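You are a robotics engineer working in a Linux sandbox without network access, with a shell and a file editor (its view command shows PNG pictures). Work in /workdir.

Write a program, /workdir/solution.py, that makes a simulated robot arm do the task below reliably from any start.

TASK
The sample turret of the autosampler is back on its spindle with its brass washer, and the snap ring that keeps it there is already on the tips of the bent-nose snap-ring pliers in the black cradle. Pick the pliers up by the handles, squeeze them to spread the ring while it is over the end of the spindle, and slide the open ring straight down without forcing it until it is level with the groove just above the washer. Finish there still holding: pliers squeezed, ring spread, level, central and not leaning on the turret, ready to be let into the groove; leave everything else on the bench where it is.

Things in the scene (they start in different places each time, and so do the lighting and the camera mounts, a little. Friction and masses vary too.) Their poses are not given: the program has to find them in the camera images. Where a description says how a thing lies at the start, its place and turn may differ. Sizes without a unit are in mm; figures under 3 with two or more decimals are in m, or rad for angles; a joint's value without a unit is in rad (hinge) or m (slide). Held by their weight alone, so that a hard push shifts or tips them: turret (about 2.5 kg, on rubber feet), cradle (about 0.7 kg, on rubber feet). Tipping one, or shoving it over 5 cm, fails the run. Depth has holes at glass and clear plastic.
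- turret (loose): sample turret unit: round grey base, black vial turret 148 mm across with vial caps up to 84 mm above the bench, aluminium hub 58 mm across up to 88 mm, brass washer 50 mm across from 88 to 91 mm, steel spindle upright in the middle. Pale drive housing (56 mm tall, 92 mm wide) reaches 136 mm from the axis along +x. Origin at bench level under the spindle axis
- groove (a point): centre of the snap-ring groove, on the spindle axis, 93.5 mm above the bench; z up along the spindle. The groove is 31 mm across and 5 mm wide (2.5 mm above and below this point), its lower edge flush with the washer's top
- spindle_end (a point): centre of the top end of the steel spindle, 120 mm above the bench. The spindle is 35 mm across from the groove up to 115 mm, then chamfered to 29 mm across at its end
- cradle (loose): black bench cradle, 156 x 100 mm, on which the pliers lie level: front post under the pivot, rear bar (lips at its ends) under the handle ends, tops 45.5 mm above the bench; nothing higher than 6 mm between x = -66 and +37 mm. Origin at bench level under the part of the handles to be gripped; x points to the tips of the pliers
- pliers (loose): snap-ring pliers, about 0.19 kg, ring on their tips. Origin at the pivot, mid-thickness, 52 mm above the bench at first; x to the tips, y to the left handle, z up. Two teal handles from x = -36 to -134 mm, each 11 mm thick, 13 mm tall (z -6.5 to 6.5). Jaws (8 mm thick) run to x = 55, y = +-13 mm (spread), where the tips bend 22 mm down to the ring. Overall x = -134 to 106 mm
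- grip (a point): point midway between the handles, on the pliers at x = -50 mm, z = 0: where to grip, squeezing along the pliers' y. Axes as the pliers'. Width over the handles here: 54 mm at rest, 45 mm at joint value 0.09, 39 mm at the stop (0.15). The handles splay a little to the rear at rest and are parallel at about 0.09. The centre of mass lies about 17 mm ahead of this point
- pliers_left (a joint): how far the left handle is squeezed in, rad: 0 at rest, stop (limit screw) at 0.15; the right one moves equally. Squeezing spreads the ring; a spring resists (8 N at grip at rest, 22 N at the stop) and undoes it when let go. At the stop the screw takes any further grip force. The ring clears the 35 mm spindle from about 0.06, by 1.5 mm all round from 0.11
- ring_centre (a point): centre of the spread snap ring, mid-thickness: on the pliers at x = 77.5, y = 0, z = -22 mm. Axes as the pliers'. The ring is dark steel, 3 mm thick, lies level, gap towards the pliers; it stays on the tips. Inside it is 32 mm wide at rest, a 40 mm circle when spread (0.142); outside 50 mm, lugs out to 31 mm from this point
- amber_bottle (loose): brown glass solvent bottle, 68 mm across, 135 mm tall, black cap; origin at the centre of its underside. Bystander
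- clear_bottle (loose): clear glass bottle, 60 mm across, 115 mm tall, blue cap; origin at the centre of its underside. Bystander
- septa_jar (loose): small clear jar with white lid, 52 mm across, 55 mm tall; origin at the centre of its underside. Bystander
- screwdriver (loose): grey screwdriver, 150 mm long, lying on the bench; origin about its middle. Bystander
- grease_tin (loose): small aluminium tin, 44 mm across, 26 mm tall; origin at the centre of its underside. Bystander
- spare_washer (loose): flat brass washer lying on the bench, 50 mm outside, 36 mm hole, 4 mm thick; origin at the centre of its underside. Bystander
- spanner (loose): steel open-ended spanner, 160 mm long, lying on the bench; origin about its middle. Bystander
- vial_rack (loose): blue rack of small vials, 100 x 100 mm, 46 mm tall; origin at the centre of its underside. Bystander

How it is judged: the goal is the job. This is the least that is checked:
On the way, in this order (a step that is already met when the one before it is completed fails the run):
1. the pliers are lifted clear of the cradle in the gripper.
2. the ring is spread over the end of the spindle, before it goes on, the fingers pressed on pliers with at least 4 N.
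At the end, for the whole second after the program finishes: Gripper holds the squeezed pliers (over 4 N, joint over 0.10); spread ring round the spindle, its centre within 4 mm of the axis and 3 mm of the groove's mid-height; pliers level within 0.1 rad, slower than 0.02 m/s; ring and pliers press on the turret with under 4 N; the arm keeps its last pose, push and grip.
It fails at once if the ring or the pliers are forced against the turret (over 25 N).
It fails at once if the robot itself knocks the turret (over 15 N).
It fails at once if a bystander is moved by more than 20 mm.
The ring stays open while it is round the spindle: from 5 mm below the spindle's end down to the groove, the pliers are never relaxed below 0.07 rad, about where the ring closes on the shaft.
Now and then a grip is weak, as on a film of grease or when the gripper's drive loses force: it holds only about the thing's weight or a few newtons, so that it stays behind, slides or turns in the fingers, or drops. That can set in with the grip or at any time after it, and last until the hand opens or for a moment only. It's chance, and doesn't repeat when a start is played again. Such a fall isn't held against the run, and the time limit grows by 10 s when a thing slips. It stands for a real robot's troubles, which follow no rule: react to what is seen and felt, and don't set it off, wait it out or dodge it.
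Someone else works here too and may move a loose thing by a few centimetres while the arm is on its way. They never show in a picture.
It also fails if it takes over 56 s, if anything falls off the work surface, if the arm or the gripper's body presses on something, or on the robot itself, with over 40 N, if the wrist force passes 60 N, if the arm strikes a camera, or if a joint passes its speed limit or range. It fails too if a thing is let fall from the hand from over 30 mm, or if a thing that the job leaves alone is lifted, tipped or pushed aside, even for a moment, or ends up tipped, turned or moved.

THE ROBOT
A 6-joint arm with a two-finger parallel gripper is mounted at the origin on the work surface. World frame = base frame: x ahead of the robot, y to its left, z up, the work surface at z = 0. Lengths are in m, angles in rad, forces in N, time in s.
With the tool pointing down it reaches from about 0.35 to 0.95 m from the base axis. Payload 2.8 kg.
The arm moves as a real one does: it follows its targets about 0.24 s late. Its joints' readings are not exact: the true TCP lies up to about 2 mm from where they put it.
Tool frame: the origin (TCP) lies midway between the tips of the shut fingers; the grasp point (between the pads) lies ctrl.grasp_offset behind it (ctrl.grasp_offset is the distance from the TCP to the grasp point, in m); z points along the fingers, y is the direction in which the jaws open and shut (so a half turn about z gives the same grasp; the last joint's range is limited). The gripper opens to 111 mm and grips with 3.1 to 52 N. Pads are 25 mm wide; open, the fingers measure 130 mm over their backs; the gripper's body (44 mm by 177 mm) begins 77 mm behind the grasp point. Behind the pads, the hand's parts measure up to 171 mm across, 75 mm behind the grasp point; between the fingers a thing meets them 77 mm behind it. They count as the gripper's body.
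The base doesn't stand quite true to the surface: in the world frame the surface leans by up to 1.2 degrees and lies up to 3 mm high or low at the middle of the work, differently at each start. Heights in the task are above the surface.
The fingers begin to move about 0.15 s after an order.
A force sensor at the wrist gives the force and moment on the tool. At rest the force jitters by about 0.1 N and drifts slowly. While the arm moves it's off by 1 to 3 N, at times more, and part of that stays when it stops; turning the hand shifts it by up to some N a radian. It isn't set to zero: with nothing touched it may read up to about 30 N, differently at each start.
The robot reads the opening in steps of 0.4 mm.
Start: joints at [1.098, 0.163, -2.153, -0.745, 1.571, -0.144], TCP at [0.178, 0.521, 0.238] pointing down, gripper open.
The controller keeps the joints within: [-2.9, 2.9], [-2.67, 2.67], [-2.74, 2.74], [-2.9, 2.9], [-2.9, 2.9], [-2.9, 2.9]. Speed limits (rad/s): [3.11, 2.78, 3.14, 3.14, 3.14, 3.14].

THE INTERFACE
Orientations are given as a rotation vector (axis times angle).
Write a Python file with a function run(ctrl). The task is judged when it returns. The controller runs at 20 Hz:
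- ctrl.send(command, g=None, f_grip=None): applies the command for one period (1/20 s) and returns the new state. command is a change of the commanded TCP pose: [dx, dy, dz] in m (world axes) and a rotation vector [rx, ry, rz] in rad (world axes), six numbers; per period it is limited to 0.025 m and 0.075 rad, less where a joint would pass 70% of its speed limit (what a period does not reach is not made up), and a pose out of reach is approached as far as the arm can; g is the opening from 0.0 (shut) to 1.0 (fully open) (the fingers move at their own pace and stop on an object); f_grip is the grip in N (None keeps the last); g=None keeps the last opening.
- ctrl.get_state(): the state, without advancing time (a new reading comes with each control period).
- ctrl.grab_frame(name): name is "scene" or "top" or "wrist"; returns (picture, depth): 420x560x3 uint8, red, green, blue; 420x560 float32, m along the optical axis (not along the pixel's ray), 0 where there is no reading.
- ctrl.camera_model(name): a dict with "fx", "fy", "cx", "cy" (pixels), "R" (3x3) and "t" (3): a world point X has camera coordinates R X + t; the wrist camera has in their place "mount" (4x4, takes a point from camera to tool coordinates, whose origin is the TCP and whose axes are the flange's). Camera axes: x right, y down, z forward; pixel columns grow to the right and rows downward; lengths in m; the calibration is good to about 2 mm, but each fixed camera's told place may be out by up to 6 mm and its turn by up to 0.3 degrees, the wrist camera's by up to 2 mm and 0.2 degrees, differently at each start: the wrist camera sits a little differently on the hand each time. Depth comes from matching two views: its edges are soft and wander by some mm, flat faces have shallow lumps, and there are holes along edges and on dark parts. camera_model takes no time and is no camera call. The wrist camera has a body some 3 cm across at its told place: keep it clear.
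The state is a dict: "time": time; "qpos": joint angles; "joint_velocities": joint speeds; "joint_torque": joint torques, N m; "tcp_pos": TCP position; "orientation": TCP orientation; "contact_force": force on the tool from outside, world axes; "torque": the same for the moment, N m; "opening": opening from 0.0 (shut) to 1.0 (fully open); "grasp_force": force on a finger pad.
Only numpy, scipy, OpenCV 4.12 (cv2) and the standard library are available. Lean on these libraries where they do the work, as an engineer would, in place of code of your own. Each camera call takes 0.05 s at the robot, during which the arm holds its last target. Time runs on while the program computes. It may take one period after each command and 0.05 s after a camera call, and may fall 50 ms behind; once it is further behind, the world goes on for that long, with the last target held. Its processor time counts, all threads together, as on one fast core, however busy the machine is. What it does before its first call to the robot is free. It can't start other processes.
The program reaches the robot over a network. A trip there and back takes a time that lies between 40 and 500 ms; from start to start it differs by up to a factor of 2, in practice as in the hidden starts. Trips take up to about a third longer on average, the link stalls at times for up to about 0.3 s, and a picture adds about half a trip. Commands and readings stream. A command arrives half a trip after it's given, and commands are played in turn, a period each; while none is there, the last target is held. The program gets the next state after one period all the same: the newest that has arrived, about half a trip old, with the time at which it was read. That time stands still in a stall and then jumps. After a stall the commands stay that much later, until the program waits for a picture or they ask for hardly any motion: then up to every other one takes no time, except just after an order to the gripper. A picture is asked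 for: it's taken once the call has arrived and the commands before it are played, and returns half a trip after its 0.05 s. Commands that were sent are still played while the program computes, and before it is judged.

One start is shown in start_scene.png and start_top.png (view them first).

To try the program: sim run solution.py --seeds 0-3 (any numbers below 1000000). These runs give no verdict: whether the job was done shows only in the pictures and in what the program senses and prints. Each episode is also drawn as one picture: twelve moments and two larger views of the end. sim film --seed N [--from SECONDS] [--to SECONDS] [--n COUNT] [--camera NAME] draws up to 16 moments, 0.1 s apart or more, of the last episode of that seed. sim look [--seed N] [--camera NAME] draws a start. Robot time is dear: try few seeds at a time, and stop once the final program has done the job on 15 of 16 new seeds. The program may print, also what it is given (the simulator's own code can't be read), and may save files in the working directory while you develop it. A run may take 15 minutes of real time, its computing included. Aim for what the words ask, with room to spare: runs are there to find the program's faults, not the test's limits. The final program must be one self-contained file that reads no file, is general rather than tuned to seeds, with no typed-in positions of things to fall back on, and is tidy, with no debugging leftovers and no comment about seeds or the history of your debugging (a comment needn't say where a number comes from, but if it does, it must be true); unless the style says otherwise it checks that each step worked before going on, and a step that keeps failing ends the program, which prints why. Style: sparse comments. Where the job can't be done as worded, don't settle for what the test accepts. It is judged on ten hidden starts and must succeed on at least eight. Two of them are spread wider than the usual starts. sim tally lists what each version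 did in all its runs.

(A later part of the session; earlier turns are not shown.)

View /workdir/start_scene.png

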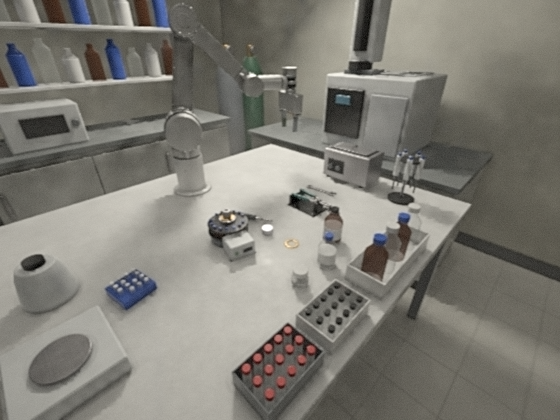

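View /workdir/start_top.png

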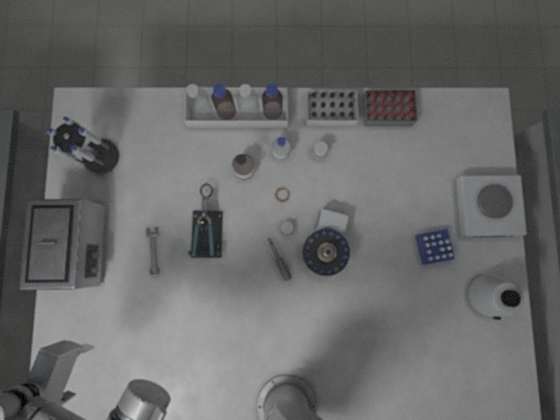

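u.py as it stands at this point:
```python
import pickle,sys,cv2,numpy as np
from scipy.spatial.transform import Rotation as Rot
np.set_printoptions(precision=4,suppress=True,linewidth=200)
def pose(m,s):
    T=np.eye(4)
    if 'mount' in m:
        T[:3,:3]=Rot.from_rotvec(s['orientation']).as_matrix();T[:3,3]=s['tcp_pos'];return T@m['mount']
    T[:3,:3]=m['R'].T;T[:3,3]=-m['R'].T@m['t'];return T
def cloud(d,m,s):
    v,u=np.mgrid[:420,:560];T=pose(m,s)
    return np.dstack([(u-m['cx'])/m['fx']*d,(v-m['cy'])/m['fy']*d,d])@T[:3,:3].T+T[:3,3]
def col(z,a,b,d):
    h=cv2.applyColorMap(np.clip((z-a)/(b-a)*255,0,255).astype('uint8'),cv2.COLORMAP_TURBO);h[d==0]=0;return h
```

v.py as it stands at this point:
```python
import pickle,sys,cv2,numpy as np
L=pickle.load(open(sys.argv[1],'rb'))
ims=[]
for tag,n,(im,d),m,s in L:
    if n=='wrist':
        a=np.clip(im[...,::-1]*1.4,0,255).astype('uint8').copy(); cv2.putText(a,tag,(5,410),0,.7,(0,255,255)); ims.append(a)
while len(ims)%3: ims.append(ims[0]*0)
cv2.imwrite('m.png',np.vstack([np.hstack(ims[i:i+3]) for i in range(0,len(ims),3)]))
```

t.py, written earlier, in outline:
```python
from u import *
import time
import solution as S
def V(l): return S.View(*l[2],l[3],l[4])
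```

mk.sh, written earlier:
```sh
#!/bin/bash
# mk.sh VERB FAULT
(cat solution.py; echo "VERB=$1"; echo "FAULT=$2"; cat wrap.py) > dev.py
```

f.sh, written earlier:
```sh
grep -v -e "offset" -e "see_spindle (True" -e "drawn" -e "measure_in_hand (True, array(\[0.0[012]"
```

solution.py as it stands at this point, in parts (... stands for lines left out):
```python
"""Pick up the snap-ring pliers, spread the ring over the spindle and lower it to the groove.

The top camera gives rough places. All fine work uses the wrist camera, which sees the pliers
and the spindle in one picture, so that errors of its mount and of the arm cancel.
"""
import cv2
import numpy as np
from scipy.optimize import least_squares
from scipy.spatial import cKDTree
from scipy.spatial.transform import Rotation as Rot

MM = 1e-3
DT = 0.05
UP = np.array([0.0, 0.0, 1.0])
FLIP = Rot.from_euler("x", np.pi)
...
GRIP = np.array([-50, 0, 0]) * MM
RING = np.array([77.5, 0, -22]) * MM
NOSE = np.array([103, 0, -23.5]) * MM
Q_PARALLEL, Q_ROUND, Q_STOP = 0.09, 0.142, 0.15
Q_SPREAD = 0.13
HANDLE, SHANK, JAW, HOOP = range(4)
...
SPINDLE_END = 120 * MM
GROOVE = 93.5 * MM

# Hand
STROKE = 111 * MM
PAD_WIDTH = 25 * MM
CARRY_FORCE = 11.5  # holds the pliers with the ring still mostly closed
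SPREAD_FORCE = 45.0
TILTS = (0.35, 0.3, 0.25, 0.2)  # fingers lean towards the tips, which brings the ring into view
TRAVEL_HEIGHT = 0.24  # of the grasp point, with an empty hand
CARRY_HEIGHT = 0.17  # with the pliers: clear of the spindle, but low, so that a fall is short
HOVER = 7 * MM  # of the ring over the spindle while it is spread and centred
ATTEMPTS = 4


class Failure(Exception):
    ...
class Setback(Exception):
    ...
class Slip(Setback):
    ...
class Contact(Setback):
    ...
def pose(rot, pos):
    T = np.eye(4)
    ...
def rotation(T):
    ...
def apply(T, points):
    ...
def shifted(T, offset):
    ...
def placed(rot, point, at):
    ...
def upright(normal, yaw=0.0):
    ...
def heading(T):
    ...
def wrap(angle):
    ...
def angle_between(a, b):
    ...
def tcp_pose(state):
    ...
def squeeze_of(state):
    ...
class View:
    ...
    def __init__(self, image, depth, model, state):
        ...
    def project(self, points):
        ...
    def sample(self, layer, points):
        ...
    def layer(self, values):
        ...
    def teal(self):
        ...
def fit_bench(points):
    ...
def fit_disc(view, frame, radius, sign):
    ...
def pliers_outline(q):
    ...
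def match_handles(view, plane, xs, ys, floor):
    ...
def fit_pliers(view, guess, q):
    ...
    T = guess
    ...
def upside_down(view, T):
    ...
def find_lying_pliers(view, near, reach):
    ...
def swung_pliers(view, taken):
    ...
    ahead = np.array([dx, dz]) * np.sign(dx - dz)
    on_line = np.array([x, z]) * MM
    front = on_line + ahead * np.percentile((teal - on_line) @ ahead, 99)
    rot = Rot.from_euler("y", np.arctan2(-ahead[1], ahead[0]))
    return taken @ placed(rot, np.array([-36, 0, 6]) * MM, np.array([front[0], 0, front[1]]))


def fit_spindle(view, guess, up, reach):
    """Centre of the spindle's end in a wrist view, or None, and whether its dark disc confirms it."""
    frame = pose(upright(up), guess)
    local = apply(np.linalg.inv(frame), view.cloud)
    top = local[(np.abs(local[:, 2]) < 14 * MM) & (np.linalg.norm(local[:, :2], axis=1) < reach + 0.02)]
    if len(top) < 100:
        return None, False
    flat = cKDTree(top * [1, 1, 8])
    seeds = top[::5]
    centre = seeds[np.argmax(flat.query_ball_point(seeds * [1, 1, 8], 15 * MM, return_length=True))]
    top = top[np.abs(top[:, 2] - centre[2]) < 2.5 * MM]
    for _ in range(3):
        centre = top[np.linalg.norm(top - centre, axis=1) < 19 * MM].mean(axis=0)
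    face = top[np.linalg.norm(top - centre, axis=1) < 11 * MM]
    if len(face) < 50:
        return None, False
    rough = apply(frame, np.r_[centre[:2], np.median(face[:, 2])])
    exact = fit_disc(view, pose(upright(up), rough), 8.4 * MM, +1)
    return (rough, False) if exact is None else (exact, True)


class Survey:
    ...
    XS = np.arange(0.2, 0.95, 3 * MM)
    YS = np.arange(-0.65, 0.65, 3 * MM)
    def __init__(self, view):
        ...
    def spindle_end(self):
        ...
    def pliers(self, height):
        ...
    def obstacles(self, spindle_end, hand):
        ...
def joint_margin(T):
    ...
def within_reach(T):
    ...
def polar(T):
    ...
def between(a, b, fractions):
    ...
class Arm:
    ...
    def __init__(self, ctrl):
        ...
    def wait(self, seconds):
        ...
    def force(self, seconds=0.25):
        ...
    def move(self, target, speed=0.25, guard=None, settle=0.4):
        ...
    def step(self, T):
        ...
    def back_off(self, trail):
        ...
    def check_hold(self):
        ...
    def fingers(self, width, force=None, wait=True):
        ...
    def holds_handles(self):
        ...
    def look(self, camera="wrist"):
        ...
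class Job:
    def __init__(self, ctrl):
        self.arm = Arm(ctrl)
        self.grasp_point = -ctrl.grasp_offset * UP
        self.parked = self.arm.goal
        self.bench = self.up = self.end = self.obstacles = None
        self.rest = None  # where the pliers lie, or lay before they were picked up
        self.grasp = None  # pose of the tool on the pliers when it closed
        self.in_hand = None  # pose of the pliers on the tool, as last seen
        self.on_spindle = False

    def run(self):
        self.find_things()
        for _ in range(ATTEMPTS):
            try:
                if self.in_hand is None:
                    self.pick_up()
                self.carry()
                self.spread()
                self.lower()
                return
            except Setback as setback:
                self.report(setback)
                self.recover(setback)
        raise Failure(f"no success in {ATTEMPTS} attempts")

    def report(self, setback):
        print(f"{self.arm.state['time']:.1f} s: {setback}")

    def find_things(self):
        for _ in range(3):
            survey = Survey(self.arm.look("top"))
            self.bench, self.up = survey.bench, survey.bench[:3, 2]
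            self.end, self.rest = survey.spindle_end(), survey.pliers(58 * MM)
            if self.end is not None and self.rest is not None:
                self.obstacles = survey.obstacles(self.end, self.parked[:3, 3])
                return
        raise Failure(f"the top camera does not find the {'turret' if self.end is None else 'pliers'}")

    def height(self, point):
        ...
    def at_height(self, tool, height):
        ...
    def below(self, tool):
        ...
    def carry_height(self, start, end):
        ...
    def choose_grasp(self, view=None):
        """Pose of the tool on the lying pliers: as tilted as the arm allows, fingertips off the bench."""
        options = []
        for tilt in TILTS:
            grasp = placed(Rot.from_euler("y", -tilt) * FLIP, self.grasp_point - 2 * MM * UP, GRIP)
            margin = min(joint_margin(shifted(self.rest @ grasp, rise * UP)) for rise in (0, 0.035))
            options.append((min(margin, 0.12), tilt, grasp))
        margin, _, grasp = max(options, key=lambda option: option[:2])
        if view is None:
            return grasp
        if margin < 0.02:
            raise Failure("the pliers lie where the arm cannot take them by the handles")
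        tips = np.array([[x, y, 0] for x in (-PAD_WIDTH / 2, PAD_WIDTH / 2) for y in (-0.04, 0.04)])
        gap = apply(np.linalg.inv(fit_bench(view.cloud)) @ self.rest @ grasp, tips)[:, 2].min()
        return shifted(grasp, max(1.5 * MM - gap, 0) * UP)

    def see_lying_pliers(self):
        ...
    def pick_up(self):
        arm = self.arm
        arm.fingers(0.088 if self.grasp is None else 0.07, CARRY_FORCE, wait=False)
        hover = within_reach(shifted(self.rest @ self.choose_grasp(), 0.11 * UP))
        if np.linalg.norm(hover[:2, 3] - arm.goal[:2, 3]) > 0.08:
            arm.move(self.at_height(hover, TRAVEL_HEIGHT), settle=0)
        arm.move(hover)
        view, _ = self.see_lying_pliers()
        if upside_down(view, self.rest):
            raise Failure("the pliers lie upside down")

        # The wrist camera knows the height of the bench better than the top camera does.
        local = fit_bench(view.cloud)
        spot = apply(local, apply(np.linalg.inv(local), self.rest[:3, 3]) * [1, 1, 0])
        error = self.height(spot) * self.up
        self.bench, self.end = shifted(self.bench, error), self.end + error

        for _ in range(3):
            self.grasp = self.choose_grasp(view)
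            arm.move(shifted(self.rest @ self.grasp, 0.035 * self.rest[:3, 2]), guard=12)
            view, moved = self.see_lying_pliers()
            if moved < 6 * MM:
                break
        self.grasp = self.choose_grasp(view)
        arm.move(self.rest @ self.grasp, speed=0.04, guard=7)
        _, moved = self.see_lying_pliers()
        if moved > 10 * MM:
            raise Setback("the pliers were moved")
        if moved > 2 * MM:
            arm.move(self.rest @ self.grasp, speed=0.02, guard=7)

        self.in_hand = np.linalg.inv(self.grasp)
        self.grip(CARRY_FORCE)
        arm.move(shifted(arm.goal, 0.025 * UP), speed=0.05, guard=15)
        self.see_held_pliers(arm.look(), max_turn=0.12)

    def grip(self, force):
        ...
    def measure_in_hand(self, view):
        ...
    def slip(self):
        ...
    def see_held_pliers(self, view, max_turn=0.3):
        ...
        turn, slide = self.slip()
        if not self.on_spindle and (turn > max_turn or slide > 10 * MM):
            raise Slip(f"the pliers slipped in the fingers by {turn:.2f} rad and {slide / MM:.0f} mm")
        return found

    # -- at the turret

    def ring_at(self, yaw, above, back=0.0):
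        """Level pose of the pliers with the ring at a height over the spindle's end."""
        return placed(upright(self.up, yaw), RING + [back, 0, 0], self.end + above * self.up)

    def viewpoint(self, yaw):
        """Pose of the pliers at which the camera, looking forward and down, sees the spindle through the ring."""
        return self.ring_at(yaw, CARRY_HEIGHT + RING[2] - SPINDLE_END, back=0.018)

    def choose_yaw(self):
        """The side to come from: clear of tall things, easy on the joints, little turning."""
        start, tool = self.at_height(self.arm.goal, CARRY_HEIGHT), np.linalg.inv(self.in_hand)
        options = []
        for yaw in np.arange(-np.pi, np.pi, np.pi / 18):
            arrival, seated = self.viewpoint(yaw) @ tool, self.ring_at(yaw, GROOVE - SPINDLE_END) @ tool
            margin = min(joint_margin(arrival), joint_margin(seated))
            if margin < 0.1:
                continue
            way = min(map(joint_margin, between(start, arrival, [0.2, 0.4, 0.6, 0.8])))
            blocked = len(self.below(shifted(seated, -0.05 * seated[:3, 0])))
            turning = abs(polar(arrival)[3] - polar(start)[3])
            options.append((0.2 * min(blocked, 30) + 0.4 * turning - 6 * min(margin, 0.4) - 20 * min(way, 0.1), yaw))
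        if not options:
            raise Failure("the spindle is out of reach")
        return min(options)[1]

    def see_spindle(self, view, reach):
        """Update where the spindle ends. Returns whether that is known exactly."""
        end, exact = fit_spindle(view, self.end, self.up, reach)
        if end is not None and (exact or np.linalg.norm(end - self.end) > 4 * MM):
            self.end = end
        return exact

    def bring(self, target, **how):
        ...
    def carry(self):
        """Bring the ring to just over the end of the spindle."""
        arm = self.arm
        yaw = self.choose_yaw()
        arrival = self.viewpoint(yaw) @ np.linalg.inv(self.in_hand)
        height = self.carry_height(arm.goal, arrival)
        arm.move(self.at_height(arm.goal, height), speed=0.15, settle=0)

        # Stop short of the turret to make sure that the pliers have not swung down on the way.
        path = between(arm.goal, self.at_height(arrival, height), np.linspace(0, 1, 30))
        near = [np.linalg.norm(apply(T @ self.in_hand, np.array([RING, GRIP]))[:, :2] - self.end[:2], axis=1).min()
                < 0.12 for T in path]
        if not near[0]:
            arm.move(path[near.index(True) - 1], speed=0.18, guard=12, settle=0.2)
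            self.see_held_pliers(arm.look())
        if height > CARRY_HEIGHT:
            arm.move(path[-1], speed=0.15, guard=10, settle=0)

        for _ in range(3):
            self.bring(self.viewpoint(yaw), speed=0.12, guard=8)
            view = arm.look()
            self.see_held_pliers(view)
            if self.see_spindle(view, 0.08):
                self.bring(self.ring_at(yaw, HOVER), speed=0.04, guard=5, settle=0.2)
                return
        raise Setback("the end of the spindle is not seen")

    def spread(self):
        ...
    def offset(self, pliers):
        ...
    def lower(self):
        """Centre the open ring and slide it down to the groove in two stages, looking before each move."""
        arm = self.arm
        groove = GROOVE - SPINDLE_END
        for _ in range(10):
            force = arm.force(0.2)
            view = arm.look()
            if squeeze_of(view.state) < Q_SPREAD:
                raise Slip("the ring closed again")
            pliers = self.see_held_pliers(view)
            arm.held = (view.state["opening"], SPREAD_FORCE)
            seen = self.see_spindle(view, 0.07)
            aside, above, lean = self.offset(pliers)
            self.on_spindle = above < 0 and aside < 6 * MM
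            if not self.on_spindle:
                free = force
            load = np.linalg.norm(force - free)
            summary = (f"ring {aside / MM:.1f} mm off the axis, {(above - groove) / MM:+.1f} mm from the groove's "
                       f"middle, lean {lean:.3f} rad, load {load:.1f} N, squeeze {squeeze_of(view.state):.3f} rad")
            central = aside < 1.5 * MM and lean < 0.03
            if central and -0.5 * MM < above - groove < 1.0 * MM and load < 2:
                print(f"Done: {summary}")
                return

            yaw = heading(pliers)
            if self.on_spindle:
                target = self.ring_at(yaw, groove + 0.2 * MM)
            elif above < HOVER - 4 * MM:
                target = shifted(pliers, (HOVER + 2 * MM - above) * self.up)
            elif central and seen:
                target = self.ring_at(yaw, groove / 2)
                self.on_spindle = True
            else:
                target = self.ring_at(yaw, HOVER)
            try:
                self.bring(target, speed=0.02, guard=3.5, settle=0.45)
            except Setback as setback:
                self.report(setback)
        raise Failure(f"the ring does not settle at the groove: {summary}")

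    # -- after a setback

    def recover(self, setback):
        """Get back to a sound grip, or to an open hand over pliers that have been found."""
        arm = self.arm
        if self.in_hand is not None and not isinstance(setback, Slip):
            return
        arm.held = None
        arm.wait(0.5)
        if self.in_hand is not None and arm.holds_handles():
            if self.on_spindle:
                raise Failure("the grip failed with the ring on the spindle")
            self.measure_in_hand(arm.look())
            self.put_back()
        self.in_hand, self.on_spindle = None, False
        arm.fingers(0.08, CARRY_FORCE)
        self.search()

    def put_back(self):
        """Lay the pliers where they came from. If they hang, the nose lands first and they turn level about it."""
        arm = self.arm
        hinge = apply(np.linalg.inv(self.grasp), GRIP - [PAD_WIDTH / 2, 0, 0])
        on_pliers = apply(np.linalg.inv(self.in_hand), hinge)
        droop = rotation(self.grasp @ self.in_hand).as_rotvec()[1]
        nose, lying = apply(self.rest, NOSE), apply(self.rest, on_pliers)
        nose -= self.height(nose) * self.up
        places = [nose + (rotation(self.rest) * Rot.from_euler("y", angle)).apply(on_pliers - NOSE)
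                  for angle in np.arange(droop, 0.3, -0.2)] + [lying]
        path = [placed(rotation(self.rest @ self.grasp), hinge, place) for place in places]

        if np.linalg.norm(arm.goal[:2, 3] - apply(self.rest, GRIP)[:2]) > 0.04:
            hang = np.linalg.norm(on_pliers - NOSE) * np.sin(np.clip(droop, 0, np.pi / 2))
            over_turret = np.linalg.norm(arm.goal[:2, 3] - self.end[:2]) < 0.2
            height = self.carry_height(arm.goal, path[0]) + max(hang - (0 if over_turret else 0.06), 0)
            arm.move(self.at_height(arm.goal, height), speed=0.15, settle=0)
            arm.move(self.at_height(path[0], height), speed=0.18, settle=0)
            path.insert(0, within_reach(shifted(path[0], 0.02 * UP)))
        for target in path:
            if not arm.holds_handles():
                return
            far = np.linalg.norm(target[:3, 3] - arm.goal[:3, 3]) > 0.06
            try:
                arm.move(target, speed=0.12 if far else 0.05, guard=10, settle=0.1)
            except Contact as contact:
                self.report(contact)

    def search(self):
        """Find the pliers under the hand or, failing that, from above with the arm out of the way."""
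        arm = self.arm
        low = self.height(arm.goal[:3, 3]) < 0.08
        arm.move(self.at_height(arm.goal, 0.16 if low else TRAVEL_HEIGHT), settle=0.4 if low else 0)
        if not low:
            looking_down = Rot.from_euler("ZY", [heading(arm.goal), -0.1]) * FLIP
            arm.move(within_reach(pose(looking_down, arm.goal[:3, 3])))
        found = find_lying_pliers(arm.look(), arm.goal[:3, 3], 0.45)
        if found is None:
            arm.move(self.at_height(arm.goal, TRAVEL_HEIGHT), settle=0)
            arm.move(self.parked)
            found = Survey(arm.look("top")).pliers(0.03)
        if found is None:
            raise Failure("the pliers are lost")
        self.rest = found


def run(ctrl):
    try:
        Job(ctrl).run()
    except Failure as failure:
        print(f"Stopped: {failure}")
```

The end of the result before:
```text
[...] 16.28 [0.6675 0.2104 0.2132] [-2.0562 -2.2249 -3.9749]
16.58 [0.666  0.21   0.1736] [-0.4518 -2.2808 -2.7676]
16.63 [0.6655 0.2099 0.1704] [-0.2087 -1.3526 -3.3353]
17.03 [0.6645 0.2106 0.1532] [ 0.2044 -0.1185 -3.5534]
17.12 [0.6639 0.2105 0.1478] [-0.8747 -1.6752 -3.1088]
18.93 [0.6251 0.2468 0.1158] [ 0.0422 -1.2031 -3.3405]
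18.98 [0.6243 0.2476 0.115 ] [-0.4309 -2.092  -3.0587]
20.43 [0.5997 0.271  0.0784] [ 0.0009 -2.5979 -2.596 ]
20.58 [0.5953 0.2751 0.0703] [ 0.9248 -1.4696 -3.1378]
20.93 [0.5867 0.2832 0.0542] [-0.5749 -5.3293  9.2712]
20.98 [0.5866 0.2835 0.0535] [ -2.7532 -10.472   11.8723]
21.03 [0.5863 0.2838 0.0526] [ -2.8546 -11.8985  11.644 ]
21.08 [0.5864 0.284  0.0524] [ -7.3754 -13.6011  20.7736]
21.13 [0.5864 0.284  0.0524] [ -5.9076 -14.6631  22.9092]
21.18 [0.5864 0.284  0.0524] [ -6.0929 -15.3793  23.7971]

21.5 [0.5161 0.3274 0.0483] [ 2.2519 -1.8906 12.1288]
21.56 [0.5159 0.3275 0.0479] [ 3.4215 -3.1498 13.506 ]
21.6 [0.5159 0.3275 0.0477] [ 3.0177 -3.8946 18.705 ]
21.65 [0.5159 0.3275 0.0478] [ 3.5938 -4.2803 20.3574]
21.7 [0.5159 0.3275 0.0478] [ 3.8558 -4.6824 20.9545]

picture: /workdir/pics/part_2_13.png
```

```bash
cd /workdir; python3 - <<'E'
s=open('solution.py').read()
def rep(a,b,n=1):
    global s
    assert s.count(a)>=1,a
    s=s.replace(a,b)
def between(a,b,new):
    global s
    i=s.index(a);j=s.index(b,i);s=s[:i]+new+s[j:]
between("def fit_spindle","    top = top[np.abs(top[:, 2] - centre[2])",'''def fit_spindle(view, guess, up, pliers):
    """Centre of the spindle's end in a wrist view, or None, and whether its dark disc confirms it."""
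    frame = pose(upright(up), guess)
    local = apply(np.linalg.inv(frame), view.cloud)
    local = local[np.linalg.norm(local[:, :2], axis=1) < 0.1]
    deck = local[np.abs(local[:, 2] + 0.04) < 0.014][::4]
    top = local[np.abs(local[:, 2]) < 14 * MM]
    outline = np.vstack([pliers_outline(squeeze_of(view.state))[0], 8 * MM * UP])
    top = top[cKDTree(apply(np.linalg.inv(frame) @ pliers, outline)).query(top)[0] > 6 * MM]
    if len(top) < 100 or len(deck) < 100:
        return None, False
    seeds = top[::8]
    flat = cKDTree(top * [1, 1, 8]).query_ball_point(seeds * [1, 1, 8], 15 * MM, return_length=True)
    surrounded = cKDTree(deck[:, :2]).query_ball_point(seeds[:, :2], 0.045, return_length=True) > 100
    if not surrounded.any():
        return None, False
    centre = seeds[np.argmax(flat * surrounded)]
''')
rep("    if len(face) < 50:","    if len(face) < 30:")
rep("def see_spindle(self, view, reach):","def see_spindle(self, view):")
rep("fit_spindle(view, self.end, self.up, reach)","fit_spindle(view, self.end, self.up, view.tcp @ self.in_hand)")
rep("self.see_spindle(view, 0.08)","self.see_spindle(view)");rep("self.see_spindle(view, 0.07)","self.see_spindle(view)")
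rep("arm.move(self.rest @ self.grasp, speed=0.04, guard=7)","arm.move(self.rest @ self.grasp, speed=0.03, guard=6)")
rep("speed=0.02, guard=7)","speed=0.02, guard=6)")
between("        for _ in range(ATTEMPTS):","    def report",'''        unsound = False
        for _ in range(ATTEMPTS):
            try:
                if unsound:
                    self.recover()
                    unsound = False
                if self.in_hand is None:
                    self.pick_up()
                self.carry()
                self.spread()
                self.lower()
                return
            except Setback as setback:
                self.report(setback)
                if self.on_spindle:
                    raise Failure("the grip failed with the ring on the spindle") from setback
                unsound = unsound or isinstance(setback, Slip) or self.in_hand is None
        raise Failure(f"no success in {ATTEMPTS} attempts")

''')
between("    def recover(self","    def put_back",'''    def recover(self):
        """Put the pliers down if they are still held, open the hand and find where they lie."""
        arm = self.arm
        arm.held = None
        arm.wait(0.5)
        if self.in_hand is not None and arm.holds_handles():
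            self.measure_in_hand(arm.look())
            self.put_back()
        self.in_hand = None
        arm.fingers(0.08, CARRY_FORCE)
        self.search()

''')
rep("for angle in np.arange(droop, 0.3, -0.2)] + [lying]","for angle in np.arange(droop, 0.4, -0.2)] + [lying + 0.018 * UP, lying]")
between("            arm.move(self.at_height(arm.goal, height), speed=0.15, settle=0)\n            arm.move(self.at_height(path[0]","    def search",'''            arm.move(self.at_height(arm.goal, height), speed=0.12, guard=12, settle=0)
            if arm.holds_handles():
                arm.move(self.at_height(path[0], height), speed=0.18, settle=0)
            if arm.holds_handles():
                arm.move(within_reach(shifted(path[0], 0.02 * UP)), speed=0.12, guard=10, settle=0)
        for target in path[:-1]:
            if arm.holds_handles():
                with suppress(Contact):
                    arm.move(target, speed=0.05, guard=10, settle=0)
        if arm.holds_handles():
            with suppress(Contact):
                arm.move(path[-1], speed=0.012, guard=4)

''')
rep('"""\nimport cv2','"""\nfrom contextlib import suppress\n\nimport cv2')
rep('''                raise Slip("the ring closed again")
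''','''                self.report("the ring has closed again")
                self.spread()
                continue
''')
rep('''        groove = GROOVE - SPINDLE_END
        for _ in range(10):''','''        groove = GROOVE - SPINDLE_END
        free, summary = arm.state["contact_force"], "the ring does not stay open"
        for _ in range(10):''')
open('solution.py','w').write(s)
w=open('wrap.py').read()
w=w.replace("def run(ctrl):","""if os.path.exists('touch'):
    _low=Job.lower
    def low(j):
        _low(j);f0=j.arm.force();t0=j.arm.state['torque']
        for i in range(4):
            j.arm.move(shifted(j.arm.goal,-.0008*UP),settle=.5);f=j.arm.force();v=j.arm.look();p=j.measure_in_hand(v);j.see_spindle(v)
            print('  touch',round((apply(p,RING)-j.end)@j.up*1e3+26.5,2),f-f0,v.state['torque']-t0)
    Job.lower=low
def run(ctrl):""")
open('wrap.py','w').write(w)
E
touch touch; ./mk.sh 1 "(11.5,0,99,4)"; sim run dev.py --seeds 14 | bash f.sh;  ./mk.sh 1 "(11.5,1.2,.5,5)"; sim run dev.py --seeds 15 | bash f.sh; rm touch; ./mk.sh 1 "(45,-0.1,99,6)"; sim run dev.py --seeds 16 | bash f.sh;  ./mk.sh 1 "(11.5,4.8,.25,6.5)"; sim run dev.py --seeds 17 | bash f.sh
```

```text
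seed 14: ran (40.33 s, 2.42 s of it while the program computed)
  peaks (forces smoothed over 0.04 s; joint_speed as a share of its limit): {'wrist_N': 2.63, 'joint_speed': 0.31}
  printed:
       4.2 see_lying_pliers (array([0.497 , 0.0893, 0.052 ]), array([ 0.3046, -0.0069, -0.0071]), np.float64(9.2))
       5.6 see_lying_pliers (array([0.4975, 0.089 , 0.0526]), array([ 0.3033, -0.0085, -0.0068]), np.float64(0.9))
       7.5 see_lying_pliers (array([0.4968, 0.0891, 0.0522]), array([ 0.3041, -0.0064, -0.0055]), np.float64(0.9))
    FAULT at 7.725
    8.4 s: the fingers do not press on the handles
       11.7 put_back None
       13.8 search (array([0.4957, 0.0898, 0.0516]), array([ 0.3111, -0.0035, -0.0058]))
       15.0 see_lying_pliers (array([0.4966, 0.0899, 0.0517]), array([ 0.3102, -0.0054, -0.0057]), np.float64(0.9))
       16.5 see_lying_pliers (array([0.4967, 0.0894, 0.0515]), array([ 0.3108, -0.0057, -0.0042]), np.float64(0.5))
       18.4 see_lying_pliers (array([0.4968, 0.0895, 0.0522]), array([ 0.311 , -0.0061, -0.0046]), np.float64(0.7))
       20.6 choose_yaw 0.5235987755982947
    Done: ring 0.7 mm off the axis, +0.5 mm from the groove's middle, lean 0.002 rad, load 0.3 N, squeeze 0.150 rad
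      touch -0.26 [ 0.0361 -0.0564  0.2369] [ 0.0144 -0.0047  0.0025]
      touch -1.03 [-0.0746 -0.1426  0.2231] [ 0.0157 -0.0176 -0.0106]
      touch -0.9 [ 0.1429 -0.0288  0.9707] [ 0.0557 -0.107  -0.005 ]
      touch -0.71 [ 0.1477 -0.2167  1.5975] [ 0.0861 -0.1704 -0.0278]
    d/r33879.pkl min margin [1.8024 1.6128 0.1511 0.5528 0.9623 1.4731]
1 run
seed 15: ran (43.93 s, 2.5 s of it while the program computed)
  peaks (forces smoothed over 0.04 s; joint_speed as a share of its limit): {'wrist_N': 7.64, 'joint_speed': 0.32}
  printed:
       5.4 see_lying_pliers (array([ 0.4993, -0.1742,  0.0486]), array([ 0.3058, -0.0024,  0.0156]), np.float64(1.8))
       7.0 see_lying_pliers (array([ 0.4992, -0.1741,  0.0484]), array([ 0.3077, -0.0024,  0.0172]), np.float64(0.3))
       9.0 see_lying_pliers (array([ 0.4995, -0.1741,  0.0489]), array([ 0.3079, -0.0026,  0.0182]), np.float64(0.6))
    FAULT at 10.2833
    10.4 s: the grip gave way
       11.2 measure_in_hand (True, array([0.2756, 0.0039]), 47.8)
       14.1 put_back None
       16.3 search (array([ 0.4979, -0.1749,  0.0481]), array([ 0.2997, -0.    ,  0.0199]))
       17.4 see_lying_pliers (array([ 0.4984, -0.1753,  0.0483]), array([ 0.3003, -0.0007,  0.0165]), np.float64(0.8))
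       18.8 see_lying_pliers (array([ 0.4996, -0.1756,  0.0486]), array([ 0.3021, -0.0035,  0.0165]), np.float64(1.2))
       20.8 see_lying_pliers (array([ 0.4991, -0.1755,  0.0489]), array([ 0.3022, -0.0025,  0.0175]), np.float64(0.6))
       22.9 choose_yaw -0.6981317007977346
    Done: ring 0.2 mm off the axis, +0.6 mm from the groove's middle, lean 0.002 rad, load 0.4 N, squeeze 0.150 rad
      touch -0.39 [ 0.2371 -0.2112 -0.1418] [-0.0107  0.0134 -0.0115]
      touch -0.97 [ 0.4079 -0.0147  0.1085] [-0.0355 -0.0589  0.0068]
      touch -0.9 [ 0.2489 -0.0882  0.5596] [-0.0657 -0.1343  0.0131]
      touch -0.73 [0.0898 0.1486 1.049 ] [-0.1082 -0.156  -0.0044]
    d/r24292.pkl min margin [1.8024 1.7497 0.2339 0.8898 1.0392 1.4525]
1 run
seed 16: ran (50.68 s, 2.31 s of it while the program computed)
  peaks (forces smoothed over 0.04 s; joint_speed as a share of its limit): {'wrist_N': 6.96, 'joint_speed': 0.31}; upsets: ['turret was moved 20 mm at 12.2 s']
  printed:
       4.4 see_lying_pliers (array([0.5808, 0.1255, 0.0555]), array([-0.0671,  0.0025, -0.0053]), np.float64(6.7))
       5.8 see_lying_pliers (array([0.581 , 0.1257, 0.0557]), array([-0.0651,  0.0018, -0.0046]), np.float64(0.4))
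       7.7 see_lying_pliers (array([0.5804, 0.1255, 0.0556]), array([-0.0644,  0.0034, -0.0053]), np.float64(0.7))
       9.8 choose_yaw 0.8726646259971602
    FAULT at 17.5333
    18.3 s: the fingers do not press on the handles
       19.0 measure_in_hand (True, array([0.0706, 0.0019]), 56.2)
       26.9 put_back None
       29.1 search (array([0.5801, 0.1262, 0.055 ]), array([-0.0648,  0.0056, -0.0054]))
       30.2 see_lying_pliers (array([0.5805, 0.1263, 0.0551]), array([-0.0654,  0.0048, -0.0054]), np.float64(0.4))
       31.6 see_lying_pliers (array([0.5811, 0.1265, 0.0554]), array([-0.0655,  0.0028, -0.0052]), np.float64(0.7))
       33.6 see_lying_pliers (array([0.5806, 0.1264, 0.0555]), array([-0.0641,  0.0036, -0.005 ]), np.float64(0.5))
       35.6 choose_yaw 0.8726646259971602
    Done: ring 0.4 mm off the axis, +0.4 mm from the groove's middle, lean 0.002 rad, load 0.4 N, squeeze 0.150 rad
    d/r45389.pkl min margin [1.7722 1.7124 0.3444 0.9016 0.9757 0.8673]
1 run
seed 17: ran (50.92 s, 2.04 s of it while the program computed)
  peaks (forces smoothed over 0.04 s; joint_speed as a share of its limit): {'wrist_N': 22.51, 'joint_speed': 0.3}
  printed:
       6.3 see_lying_pliers (array([ 0.4895, -0.3268,  0.049 ]), array([-0.3076,  0.0032,  0.0172]), np.float64(13.7))
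       7.7 see_lying_pliers (array([ 0.4901, -0.3272,  0.05  ]), array([-0.3058,  0.0008,  0.0157]), np.float64(1.2))
       9.6 see_lying_pliers (array([ 0.4897, -0.3268,  0.05  ]), array([-0.3068,  0.0021,  0.0173]), np.float64(0.6))
       11.7 choose_yaw -1.3962634015954656
    FAULT at 14.45
    14.6 s: the grip gave way
       15.4 measure_in_hand (True, array([1.0781, 0.0129]), 47.8)
       26.2 put_back None
       28.4 search (array([ 0.4858, -0.3248,  0.0492]), array([-0.3078,  0.0047,  0.0214]))
       29.7 see_lying_pliers (array([ 0.4863, -0.3252,  0.0496]), array([-0.3076,  0.0023,  0.0185]), np.float64(0.7))
       31.1 see_lying_pliers (array([ 0.4865, -0.3256,  0.0497]), array([-0.3069,  0.0008,  0.0163]), np.float64(0.5))
       33.1 see_lying_pliers (array([ 0.4862, -0.3253,  0.0499]), array([-0.306 ,  0.0023,  0.0187]), np.float64(0.5))
       35.1 choose_yaw -1.3962634015954656
    Done: ring 0.5 mm off the axis, +0.4 mm from the groove's middle, lean 0.001 rad, load 0.2 N, squeeze 0.150 rad
    d/r19397.pkl min margin [1.8024 1.7142 0.3118 0.9074 1.1528 0.9651]
1 run
```

```bash
cd /workdir; python3 -c "
from u import *
for n in ('r19397',):
  S=pickle.load(open('d/%s.pkls'%n,'rb'))
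  f0=[s for s in S if s['time']>20][0]['contact_force']
  for s in S:
    if 14<s['time']<28 and np.linalg.norm(s['contact_force']-f0)>5: print(round(s['time'],2),s['tcp_pos'],s['contact_force']-f0)
"
cat > t4.py <<'E'
from u import *
import solution as S,time
class C:
    grasp_offset=.0115
    def get_state(s): return dict(tcp_pos=np.array([.1774,.5201,.2379]),orientation=np.array([2.5544,1.8275,-.0022]))
rng=np.random.default_rng(0);bad=0;res=[]
for i in range(150):
    j=S.Job(C());j.bench=np.eye(4);j.up=S.UP;j.obstacles=np.zeros((0,3))
    sg=rng.choice([-1,1]);g=np.array([rng.uniform(.38,.66),sg*rng.uniform(.05,.4),.052]);j.end=np.array([rng.uniform(.36,.76),-sg*rng.uniform(.03,.38),.12]);yaw=rng.uniform(-1.3,1.3)
    j.rest=S.placed(Rot.from_euler('z',yaw),S.GRIP,g);G=j.choose_grasp();T=j.rest@G
    hov=S.within_reach(S.shifted(T,.11*S.UP));pre=S.shifted(T,.035*S.UP)
    W=[j.parked,j.at_height(hov,.24),hov,pre,T,S.shifted(T,.025*S.UP)]
    j.arm.goal=W[-1];j.in_hand=np.linalg.inv(G);t=time.process_time();y=j.choose_yaw();t=time.process_time()-t
    W+=[j.at_height(W[-1],.17),j.viewpoint(y)@G,j.ring_at(y,.007)@G,j.ring_at(y,-.0265)@G]
    m=[min(map(S.joint_margin,S.between(a,b,np.linspace(0,1,12)))) for a,b in zip(W,W[1:])]
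    res.append(min(m))
    if min(m)<.04: print(g[:2],round(np.hypot(*g[:2]),3),round(yaw,2),j.end[:2],round(y,2),np.round(m,2))
print(np.percentile(res,[5,25,50]),t)
E
python3 t4.py
```

```text
25.6 [ 0.4958 -0.3271  0.0469] [-1.22    1.6341  5.1563]
25.64 [ 0.4963 -0.3275  0.0468] [-3.0384  2.5707  9.7215]
25.68 [ 0.4967 -0.3279  0.0466] [-3.6555  3.069  12.1559]
25.75 [ 0.497  -0.3283  0.0462] [-5.9005  1.8055 15.3445]
25.8 [ 0.4972 -0.3285  0.0458] [-7.4119  2.5266 18.0961]
25.84 [ 0.4973 -0.3286  0.0456] [-7.8089  3.64   20.9726]
25.89 [ 0.4974 -0.3286  0.0454] [-7.1384  3.9336 23.256 ]
25.94 [ 0.4974 -0.3286  0.0454] [-7.6225  3.7611 23.132 ]
25.99 [ 0.4974 -0.3286  0.0454] [-7.5785  3.6792 19.8369]
[0.4157 0.0757] 0.423 0.35 [ 0.3881 -0.3341] 0.87 [ 0.23  0.16 -0.02 -0.02 -0.01 -0.01  0.16  0.47  0.45]
[0.4003 0.0563] 0.404 1.24 [ 0.592  -0.0969] 1.22 [ 0.26  0.16 -0.02 -0.02 -0.02 -0.02  0.17  0.61  0.59]
[0.3914 0.1179] 0.409 0.92 [ 0.738  -0.0869] 0.87 [ 0.26  0.17 -0.05 -0.05 -0.04 -0.04  0.18  0.82  0.82]
[0.4065 0.0517] 0.41 -0.61 [ 0.4892 -0.3768] -1.57 [ 0.23  0.15 -0.02 -0.02 -0.02 -0.02  0.16  0.4   0.41]
[0.4276 0.1024] 0.44 0.09 [ 0.4088 -0.0568] -2.27 [0.25 0.18 0.04 0.04 0.04 0.04 0.15 0.43 0.4 ]
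[0.0702 0.2132 0.3706] 0.03210266900000036
```

```bash
cd /workdir; python3 - <<'E'
s=open('solution.py').read()
def rep(a,b,n=1):
    global s
    assert s.count(a)>=1,a
    s=s.replace(a,b)
def between(a,b,new):
    global s
    i=s.index(a);j=s.index(b,i);s=s[:i]+new+s[j:]
rep("TILTS = (0.35, 0.3, 0.25, 0.2)  #","TILTS = np.arange(0.35, 0.04, -0.05)  #")
rep("options.append((min(margin, 0.12), tilt, grasp))","options.append((min(margin, 0.12 if tilt > 0.17 else 0.06), tilt, grasp))")
between("        options = []\n        for tilt in TILTS","        tips = ",'''        for tilt in TILTS:
            grasp = placed(Rot.from_euler("y", -tilt) * FLIP, self.grasp_point - 2 * MM * UP, GRIP)
            margin = min(joint_margin(shifted(self.rest @ grasp, rise * UP)) for rise in (0, 0.035))
            if margin > 0.35 * tilt:
                break
        if view is None:
            return grasp
        if margin < 0:
            raise Failure("the pliers lie where the arm cannot take them by the handles")
''')
between("    def viewpoint(self","    def choose_yaw",'''    def viewpoint(self, yaw):
        """Pose of the pliers at which the camera, looking forward and down, sees the spindle through the ring."""
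        ray = RING - (np.linalg.inv(self.in_hand) @ self.mount)[:3, 3]
        above = CARRY_HEIGHT + RING[2] - SPINDLE_END
        return self.ring_at(yaw, above, back=3 * MM - above * ray[0] / ray[2])

''')
rep("        self.parked = self.arm.goal\n","        self.mount = ctrl.camera_model(\"wrist\")[\"mount\"]\n        self.parked = self.arm.goal\n")
between("        if end is not None and (exact or","    def bring",'''        cut_off = self.on_spindle and view.project(self.end)[1] < 35
        if exact:
            self.end = end
        elif end is not None and not cut_off and np.linalg.norm((end - self.end)[:2]) > 4 * MM:
            self.end = np.r_[end[:2], self.end[2]]
        return exact

''')
rep('''        raise Setback("the end of the spindle is not seen")''','''        from_above = Survey(arm.look("top")).spindle_end()
        if from_above is not None:
            self.end = np.r_[from_above[:2], self.end[2]]
        raise Setback("the end of the spindle is not seen")''')
rep('''        nose -= self.height(nose) * self.up
''','''        nose -= self.height(nose) * self.up
        lying += (2 + 8 * max(droop, 0)) * MM * UP  # swinging also works the handles towards the fingertips
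''')
rep("[lying + 0.018 * UP, lying]","[lying + 0.01 * UP, lying]")
rep("speed=0.012, guard=4","speed=0.01, guard=4")
open('solution.py','w').write(s)
E
sed -i "s/^    grasp_offset=.0115/    grasp_offset=.0115\n    def camera_model(s,n): return dict(mount=S.pose(Rot.identity(),[.084,.025,-.162]))/" t4.py; python3 t4.py
./mk.sh 1 None; sed -i 's/^TILTS = np.arange(0.35, 0.04, -0.05)/TILTS = [0.05]/' dev.py; sim run dev.py --seeds 18 | grep -v measure_in;  ./mk.sh 1 "(11.5,4.8,.25,6.5)"; sed -i 's/^TILTS = np.arange(0.35, 0.04, -0.05)/TILTS = [0.2]/' dev.py; sim run dev.py --seeds 19 | grep -v "measure_in\|lying"
```

```text
[0.4003 0.0563] 0.404 1.24 [ 0.592  -0.0969] 1.22 [0.29 0.18 0.02 0.02 0.02 0.02 0.16 0.6  0.58]
[0.3914 0.1179] 0.409 0.92 [ 0.738  -0.0869] 0.87 [0.28 0.17 0.02 0.02 0.02 0.02 0.16 0.87 0.86]
[0.4065 0.0517] 0.41 -0.61 [ 0.4892 -0.3768] 0.17 [0.26 0.15 0.03 0.03 0.03 0.03 0.16 0.43 0.42]
[0.0724 0.2132 0.3708] 0.030210395999999307
seed 18: ran (30.02 s, 2.33 s of it while the program computed)
  peaks (forces smoothed over 0.04 s; joint_speed as a share of its limit): {'wrist_N': 2.67, 'joint_speed': 0.27}; upsets: ['turret was moved 35 mm at 12.6 s']
  printed:
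       3.8 see_lying_pliers (array([0.4807, 0.204 , 0.0512]), array([-0.1482, -0.0163,  0.007 ]), np.float64(3.0))
       5.2 see_lying_pliers (array([0.4806, 0.2041, 0.0544]), array([-0.1475, -0.0173,  0.0086]), np.float64(3.2))
       7.1 see_lying_pliers (array([0.4803, 0.204 , 0.0545]), array([-0.1478, -0.0167,  0.009 ]), np.float64(0.3))
       9.4 choose_yaw 0.34906585039886195
       14.0 see_spindle (False, array([ 0.6538, -0.0939,  0.12  ]))
       15.1 see_spindle (False, array([ 0.6538, -0.0939,  0.12  ]))
       16.2 see_spindle (False, array([ 0.6538, -0.0939,  0.12  ]))
    16.5 s: the end of the spindle is not seen
       16.5 choose_yaw 0.34906585039886195
       18.1 see_spindle (False, array([ 0.6761, -0.0834,  0.12  ]))
       19.2 see_spindle (False, array([ 0.6761, -0.0834,  0.12  ]))
       20.3 see_spindle (False, array([ 0.6761, -0.0834,  0.12  ]))
    20.6 s: the end of the spindle is not seen
       20.6 choose_yaw 0.34906585039886195
       22.0 see_spindle (False, array([ 0.6772, -0.083 ,  0.12  ]))
       23.2 see_spindle (False, array([ 0.6772, -0.083 ,  0.12  ]))
       24.3 see_spindle (False, array([ 0.6772, -0.083 ,  0.12  ]))
    24.6 s: the end of the spindle is not seen
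       24.6 choose_yaw 0.34906585039886195
       26.1 see_spindle (False, array([ 0.6771, -0.083 ,  0.12  ]))
       27.2 see_spindle (False, array([ 0.6771, -0.083 ,  0.12  ]))
       28.3 see_spindle (False, array([ 0.6771, -0.083 ,  0.12  ]))
    28.6 s: the end of the spindle is not seen
    Stopped: no success in 4 attempts
    d/r35553.pkl min margin [1.8024 1.9447 0.3378 1.2848 1.2696 2.1175]
seed 18 drawn, picture: /workdir/pics/film_30_18.png
1 run
seed 19: ran (49.01 s, 2.09 s of it while the program computed)
  peaks (forces smoothed over 0.04 s; joint_speed as a share of its limit): {'wrist_N': 2.6, 'joint_speed': 0.26}
  printed:
       9.5 choose_yaw 0.8726646259971602
    FAULT at 12.1917
    12.4 s: the grip gave way
       23.9 put_back None
       26.2 search (array([0.5045, 0.2633, 0.0538]), array([ 0.0476, -0.0094,  0.0103]))
       32.9 choose_yaw 0.8726646259971602
       40.0 see_spindle (True, array([ 0.4134, -0.289 ,  0.1155]))
       42.2 see_spindle (True, array([ 0.4136, -0.2887,  0.1156]))
       42.2 offset [1.5206 7.8928 6.753 ]
       43.6 see_spindle (True, array([ 0.4136, -0.2888,  0.1155]))
       43.6 offset [0.3781 7.1582 1.7955]
       45.7 see_spindle (True, array([ 0.4136, -0.2888,  0.1156]))
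       45.7 offset [  0.3497 -12.8692   2.1162]
       47.5 see_spindle (False, array([ 0.4136, -0.2888,  0.1156]))
       47.5 offset [  0.5248 -26.0284   2.6214]
    Done: ring 0.5 mm off the axis, +0.5 mm from the groove's middle, lean 0.003 rad, load 0.2 N, squeeze 0.150 rad
    d/r50410.pkl min margin [1.7766 1.8241 0.3472 1.1074 1.0998 0.8757]
seed 19 drawn, picture: /workdir/pics/film_31_19.png
1 run
```

```bash
cd /workdir; python3 -c "
import pickle
L=pickle.load(open('d/r35553.pkl','rb'));L=[l for l in L if l[1]=='wrist'][3:12];pickle.dump(L,open('d/x.pkl','wb'))"; python3 v.py d/x.pkl
```

View /workdir/m.png

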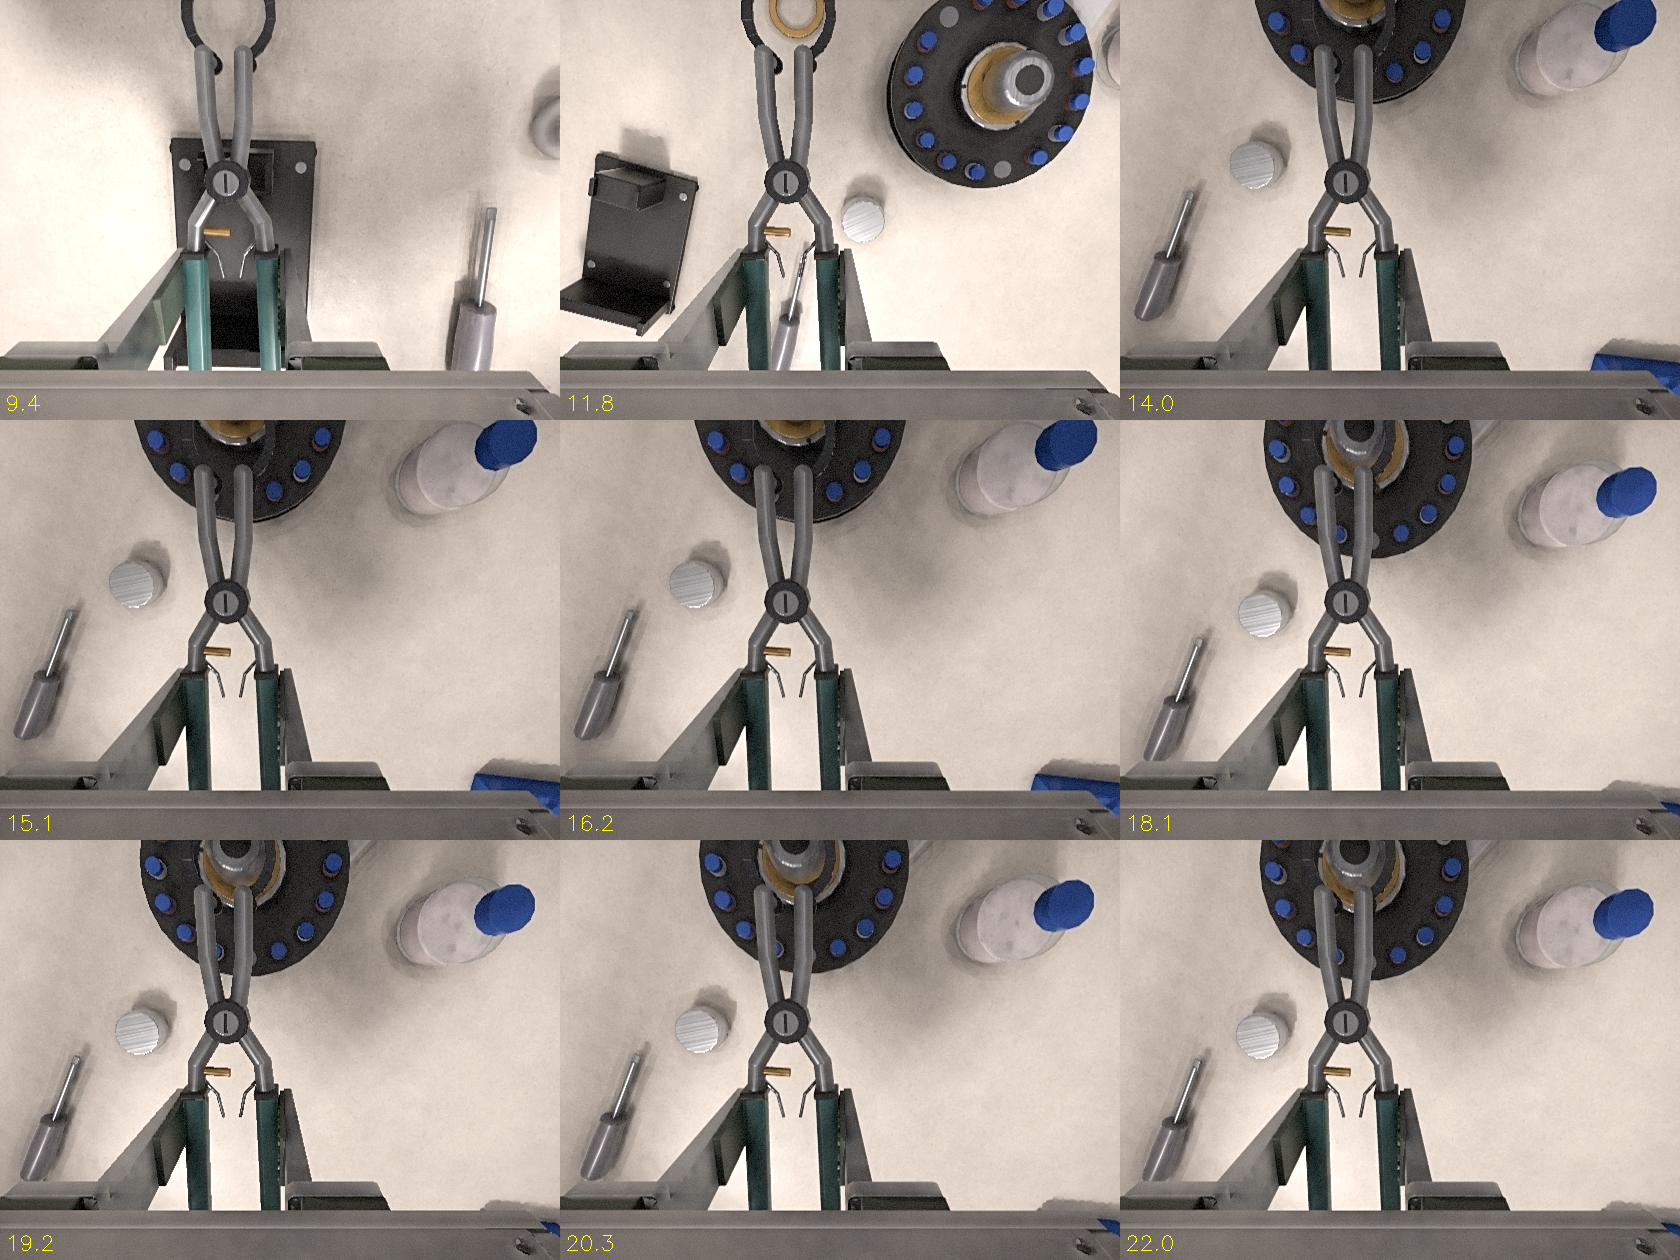

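```bash
cd /workdir; python3 - <<'E'
s=open('solution.py').read()
def rep(a,b,n=1):
    global s
    assert s.count(a)>=1,a
    s=s.replace(a,b)
rep('''    exact = fit_disc(view, pose(upright(up), rough), 8.4 * MM, +1)
    return (rough, False) if exact is None else (exact, True)
''','''
    # A partly hidden end face pulls the rough centre aside, so the disc is also sought around it.
    for nudge in np.array([[0, 0, 0], [5, 0, 0], [-5, 0, 0], [0, 5, 0], [0, -5, 0]]) * MM:
        exact = fit_disc(view, pose(upright(up), rough + nudge), 8.4 * MM, +1)
        if exact is not None:
            return exact, True
    return rough, False
''')
rep("def ring_at(self, yaw, above, back=0.0)","def ring_at(self, yaw, above, back=0.0, left=0.0)")
rep("RING + [back, 0, 0]","RING + [back, -left, 0]")
rep('''    def viewpoint(self, yaw):
        """Pose of the pliers at which the camera, looking forward and down, sees the spindle through the ring."""
        ray = RING - (np.linalg.inv(self.in_hand) @ self.mount)[:3, 3]
        above = CARRY_HEIGHT + RING[2] - SPINDLE_END
''','''    def viewpoint(self, yaw, beside=False):
        """Pose of the pliers at which the camera sees the spindle through the ring, or beside the jaws."""
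        above = CARRY_HEIGHT + RING[2] - SPINDLE_END
        if beside:
            return self.ring_at(yaw, above, back=-0.035, left=0.05)
        ray = RING - (np.linalg.inv(self.in_hand) @ self.mount)[:3, 3]
''')
rep('''        for _ in range(3):
            self.bring(self.viewpoint(yaw), speed''','''        for beside in (False, True, True):
            self.bring(self.viewpoint(yaw, beside), speed''')
rep('''                self.bring(self.ring_at(yaw, HOVER), speed=0.04''','''                if beside:
                    self.bring(self.viewpoint(yaw), speed=0.12, guard=8, settle=0)
                self.bring(self.ring_at(yaw, HOVER), speed=0.04''')
rep('''        for _ in range(10):
            force''','''        for attempt in range(10):
            force''')
rep('''            else:
                target = self.ring_at(yaw, HOVER)
''','''            elif not seen and attempt > 1:
                raise Setback("the end of the spindle is not seen through the ring")
            else:
                target = self.ring_at(yaw, HOVER)
''')
open('solution.py','w').write(s)
E
cat > t5.py <<'E'
from t import *
L=pickle.load(open('d/x.pkl','rb'))
g=S.placed(Rot.from_euler("y",-.05)*S.FLIP,np.array([0,0,-.0135]),S.GRIP)
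for l in L[1:]:
    v=V(l);T=S.fit_pliers(v,v.tcp@np.linalg.inv(g),S.squeeze_of(v.state));t=time.process_time();print(l[0],S.fit_spindle(v,np.array([.677,-.083,.12]),S.UP,T),time.process_time()-t)
E
python3 t5.py; ./mk.sh 1 None; sed -i 's/^TILTS = np.arange(0.35, 0.04, -0.05)/TILTS = [0.05]/' dev.py; sim run dev.py --seeds 18 | grep -v measure_in
```

```text
11.8 (array([ 0.6506, -0.1017,  0.1232]), True) 0.09480408500000004
14.0 (None, False) 0.030527986999999923
15.1 (None, False) 0.03212831100000013
16.2 (None, False) 0.03279204999999985
18.1 (array([ 0.6816, -0.0814,  0.1244]), True) 0.1109855409999998
19.2 (array([ 0.6737, -0.0844,  0.123 ]), False) 0.19195887499999964
20.3 (array([ 0.6744, -0.0847,  0.124 ]), False) 0.19539716000000018
22.0 (array([ 0.6815, -0.0808,  0.1241]), True) 0.0966948689999998
seed 18: ran (25.32 s, 1.74 s of it while the program computed)
  peaks (forces smoothed over 0.04 s; joint_speed as a share of its limit): {'wrist_N': 2.67, 'joint_speed': 0.27}; upsets: ['turret was moved 35 mm at 12.7 s']
  printed:
       3.9 see_lying_pliers (array([0.4808, 0.2041, 0.051 ]), array([-0.1498, -0.0162,  0.0085]), np.float64(2.8))
       5.3 see_lying_pliers (array([0.4805, 0.2041, 0.0543]), array([-0.1477, -0.0172,  0.0097]), np.float64(3.2))
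       7.2 see_lying_pliers (array([0.4803, 0.204 , 0.0545]), array([-0.1483, -0.0167,  0.0087]), np.float64(0.3))
       9.4 choose_yaw 0.34906585039886195
       14.1 see_spindle (False, array([ 0.6538, -0.0939,  0.1199]))
       15.5 see_spindle (True, array([ 0.6812, -0.0813,  0.1245]))
       18.4 see_spindle (True, array([ 0.6813, -0.0813,  0.1245]))
       18.4 offset [1.8691 7.7647 7.2676]
       19.8 see_spindle (True, array([ 0.6814, -0.0812,  0.1251]))
       19.8 offset [0.9826 6.4523 2.0995]
       21.9 see_spindle (False, array([ 0.6814, -0.0812,  0.1251]))
       21.9 offset [  0.657  -13.1034   2.8089]
       23.8 see_spindle (False, array([ 0.6814, -0.0812,  0.1251]))
       23.8 offset [  0.217  -26.1057   3.3042]
    Done: ring 0.2 mm off the axis, +0.4 mm from the groove's middle, lean 0.003 rad, load 0.4 N, squeeze 0.150 rad
    d/r35553.pkl min margin [1.8024 1.9438 0.3377 1.283  1.2683 2.1122]
seed 18 drawn, picture: /workdir/pics/film_32_18.png
1 run
```

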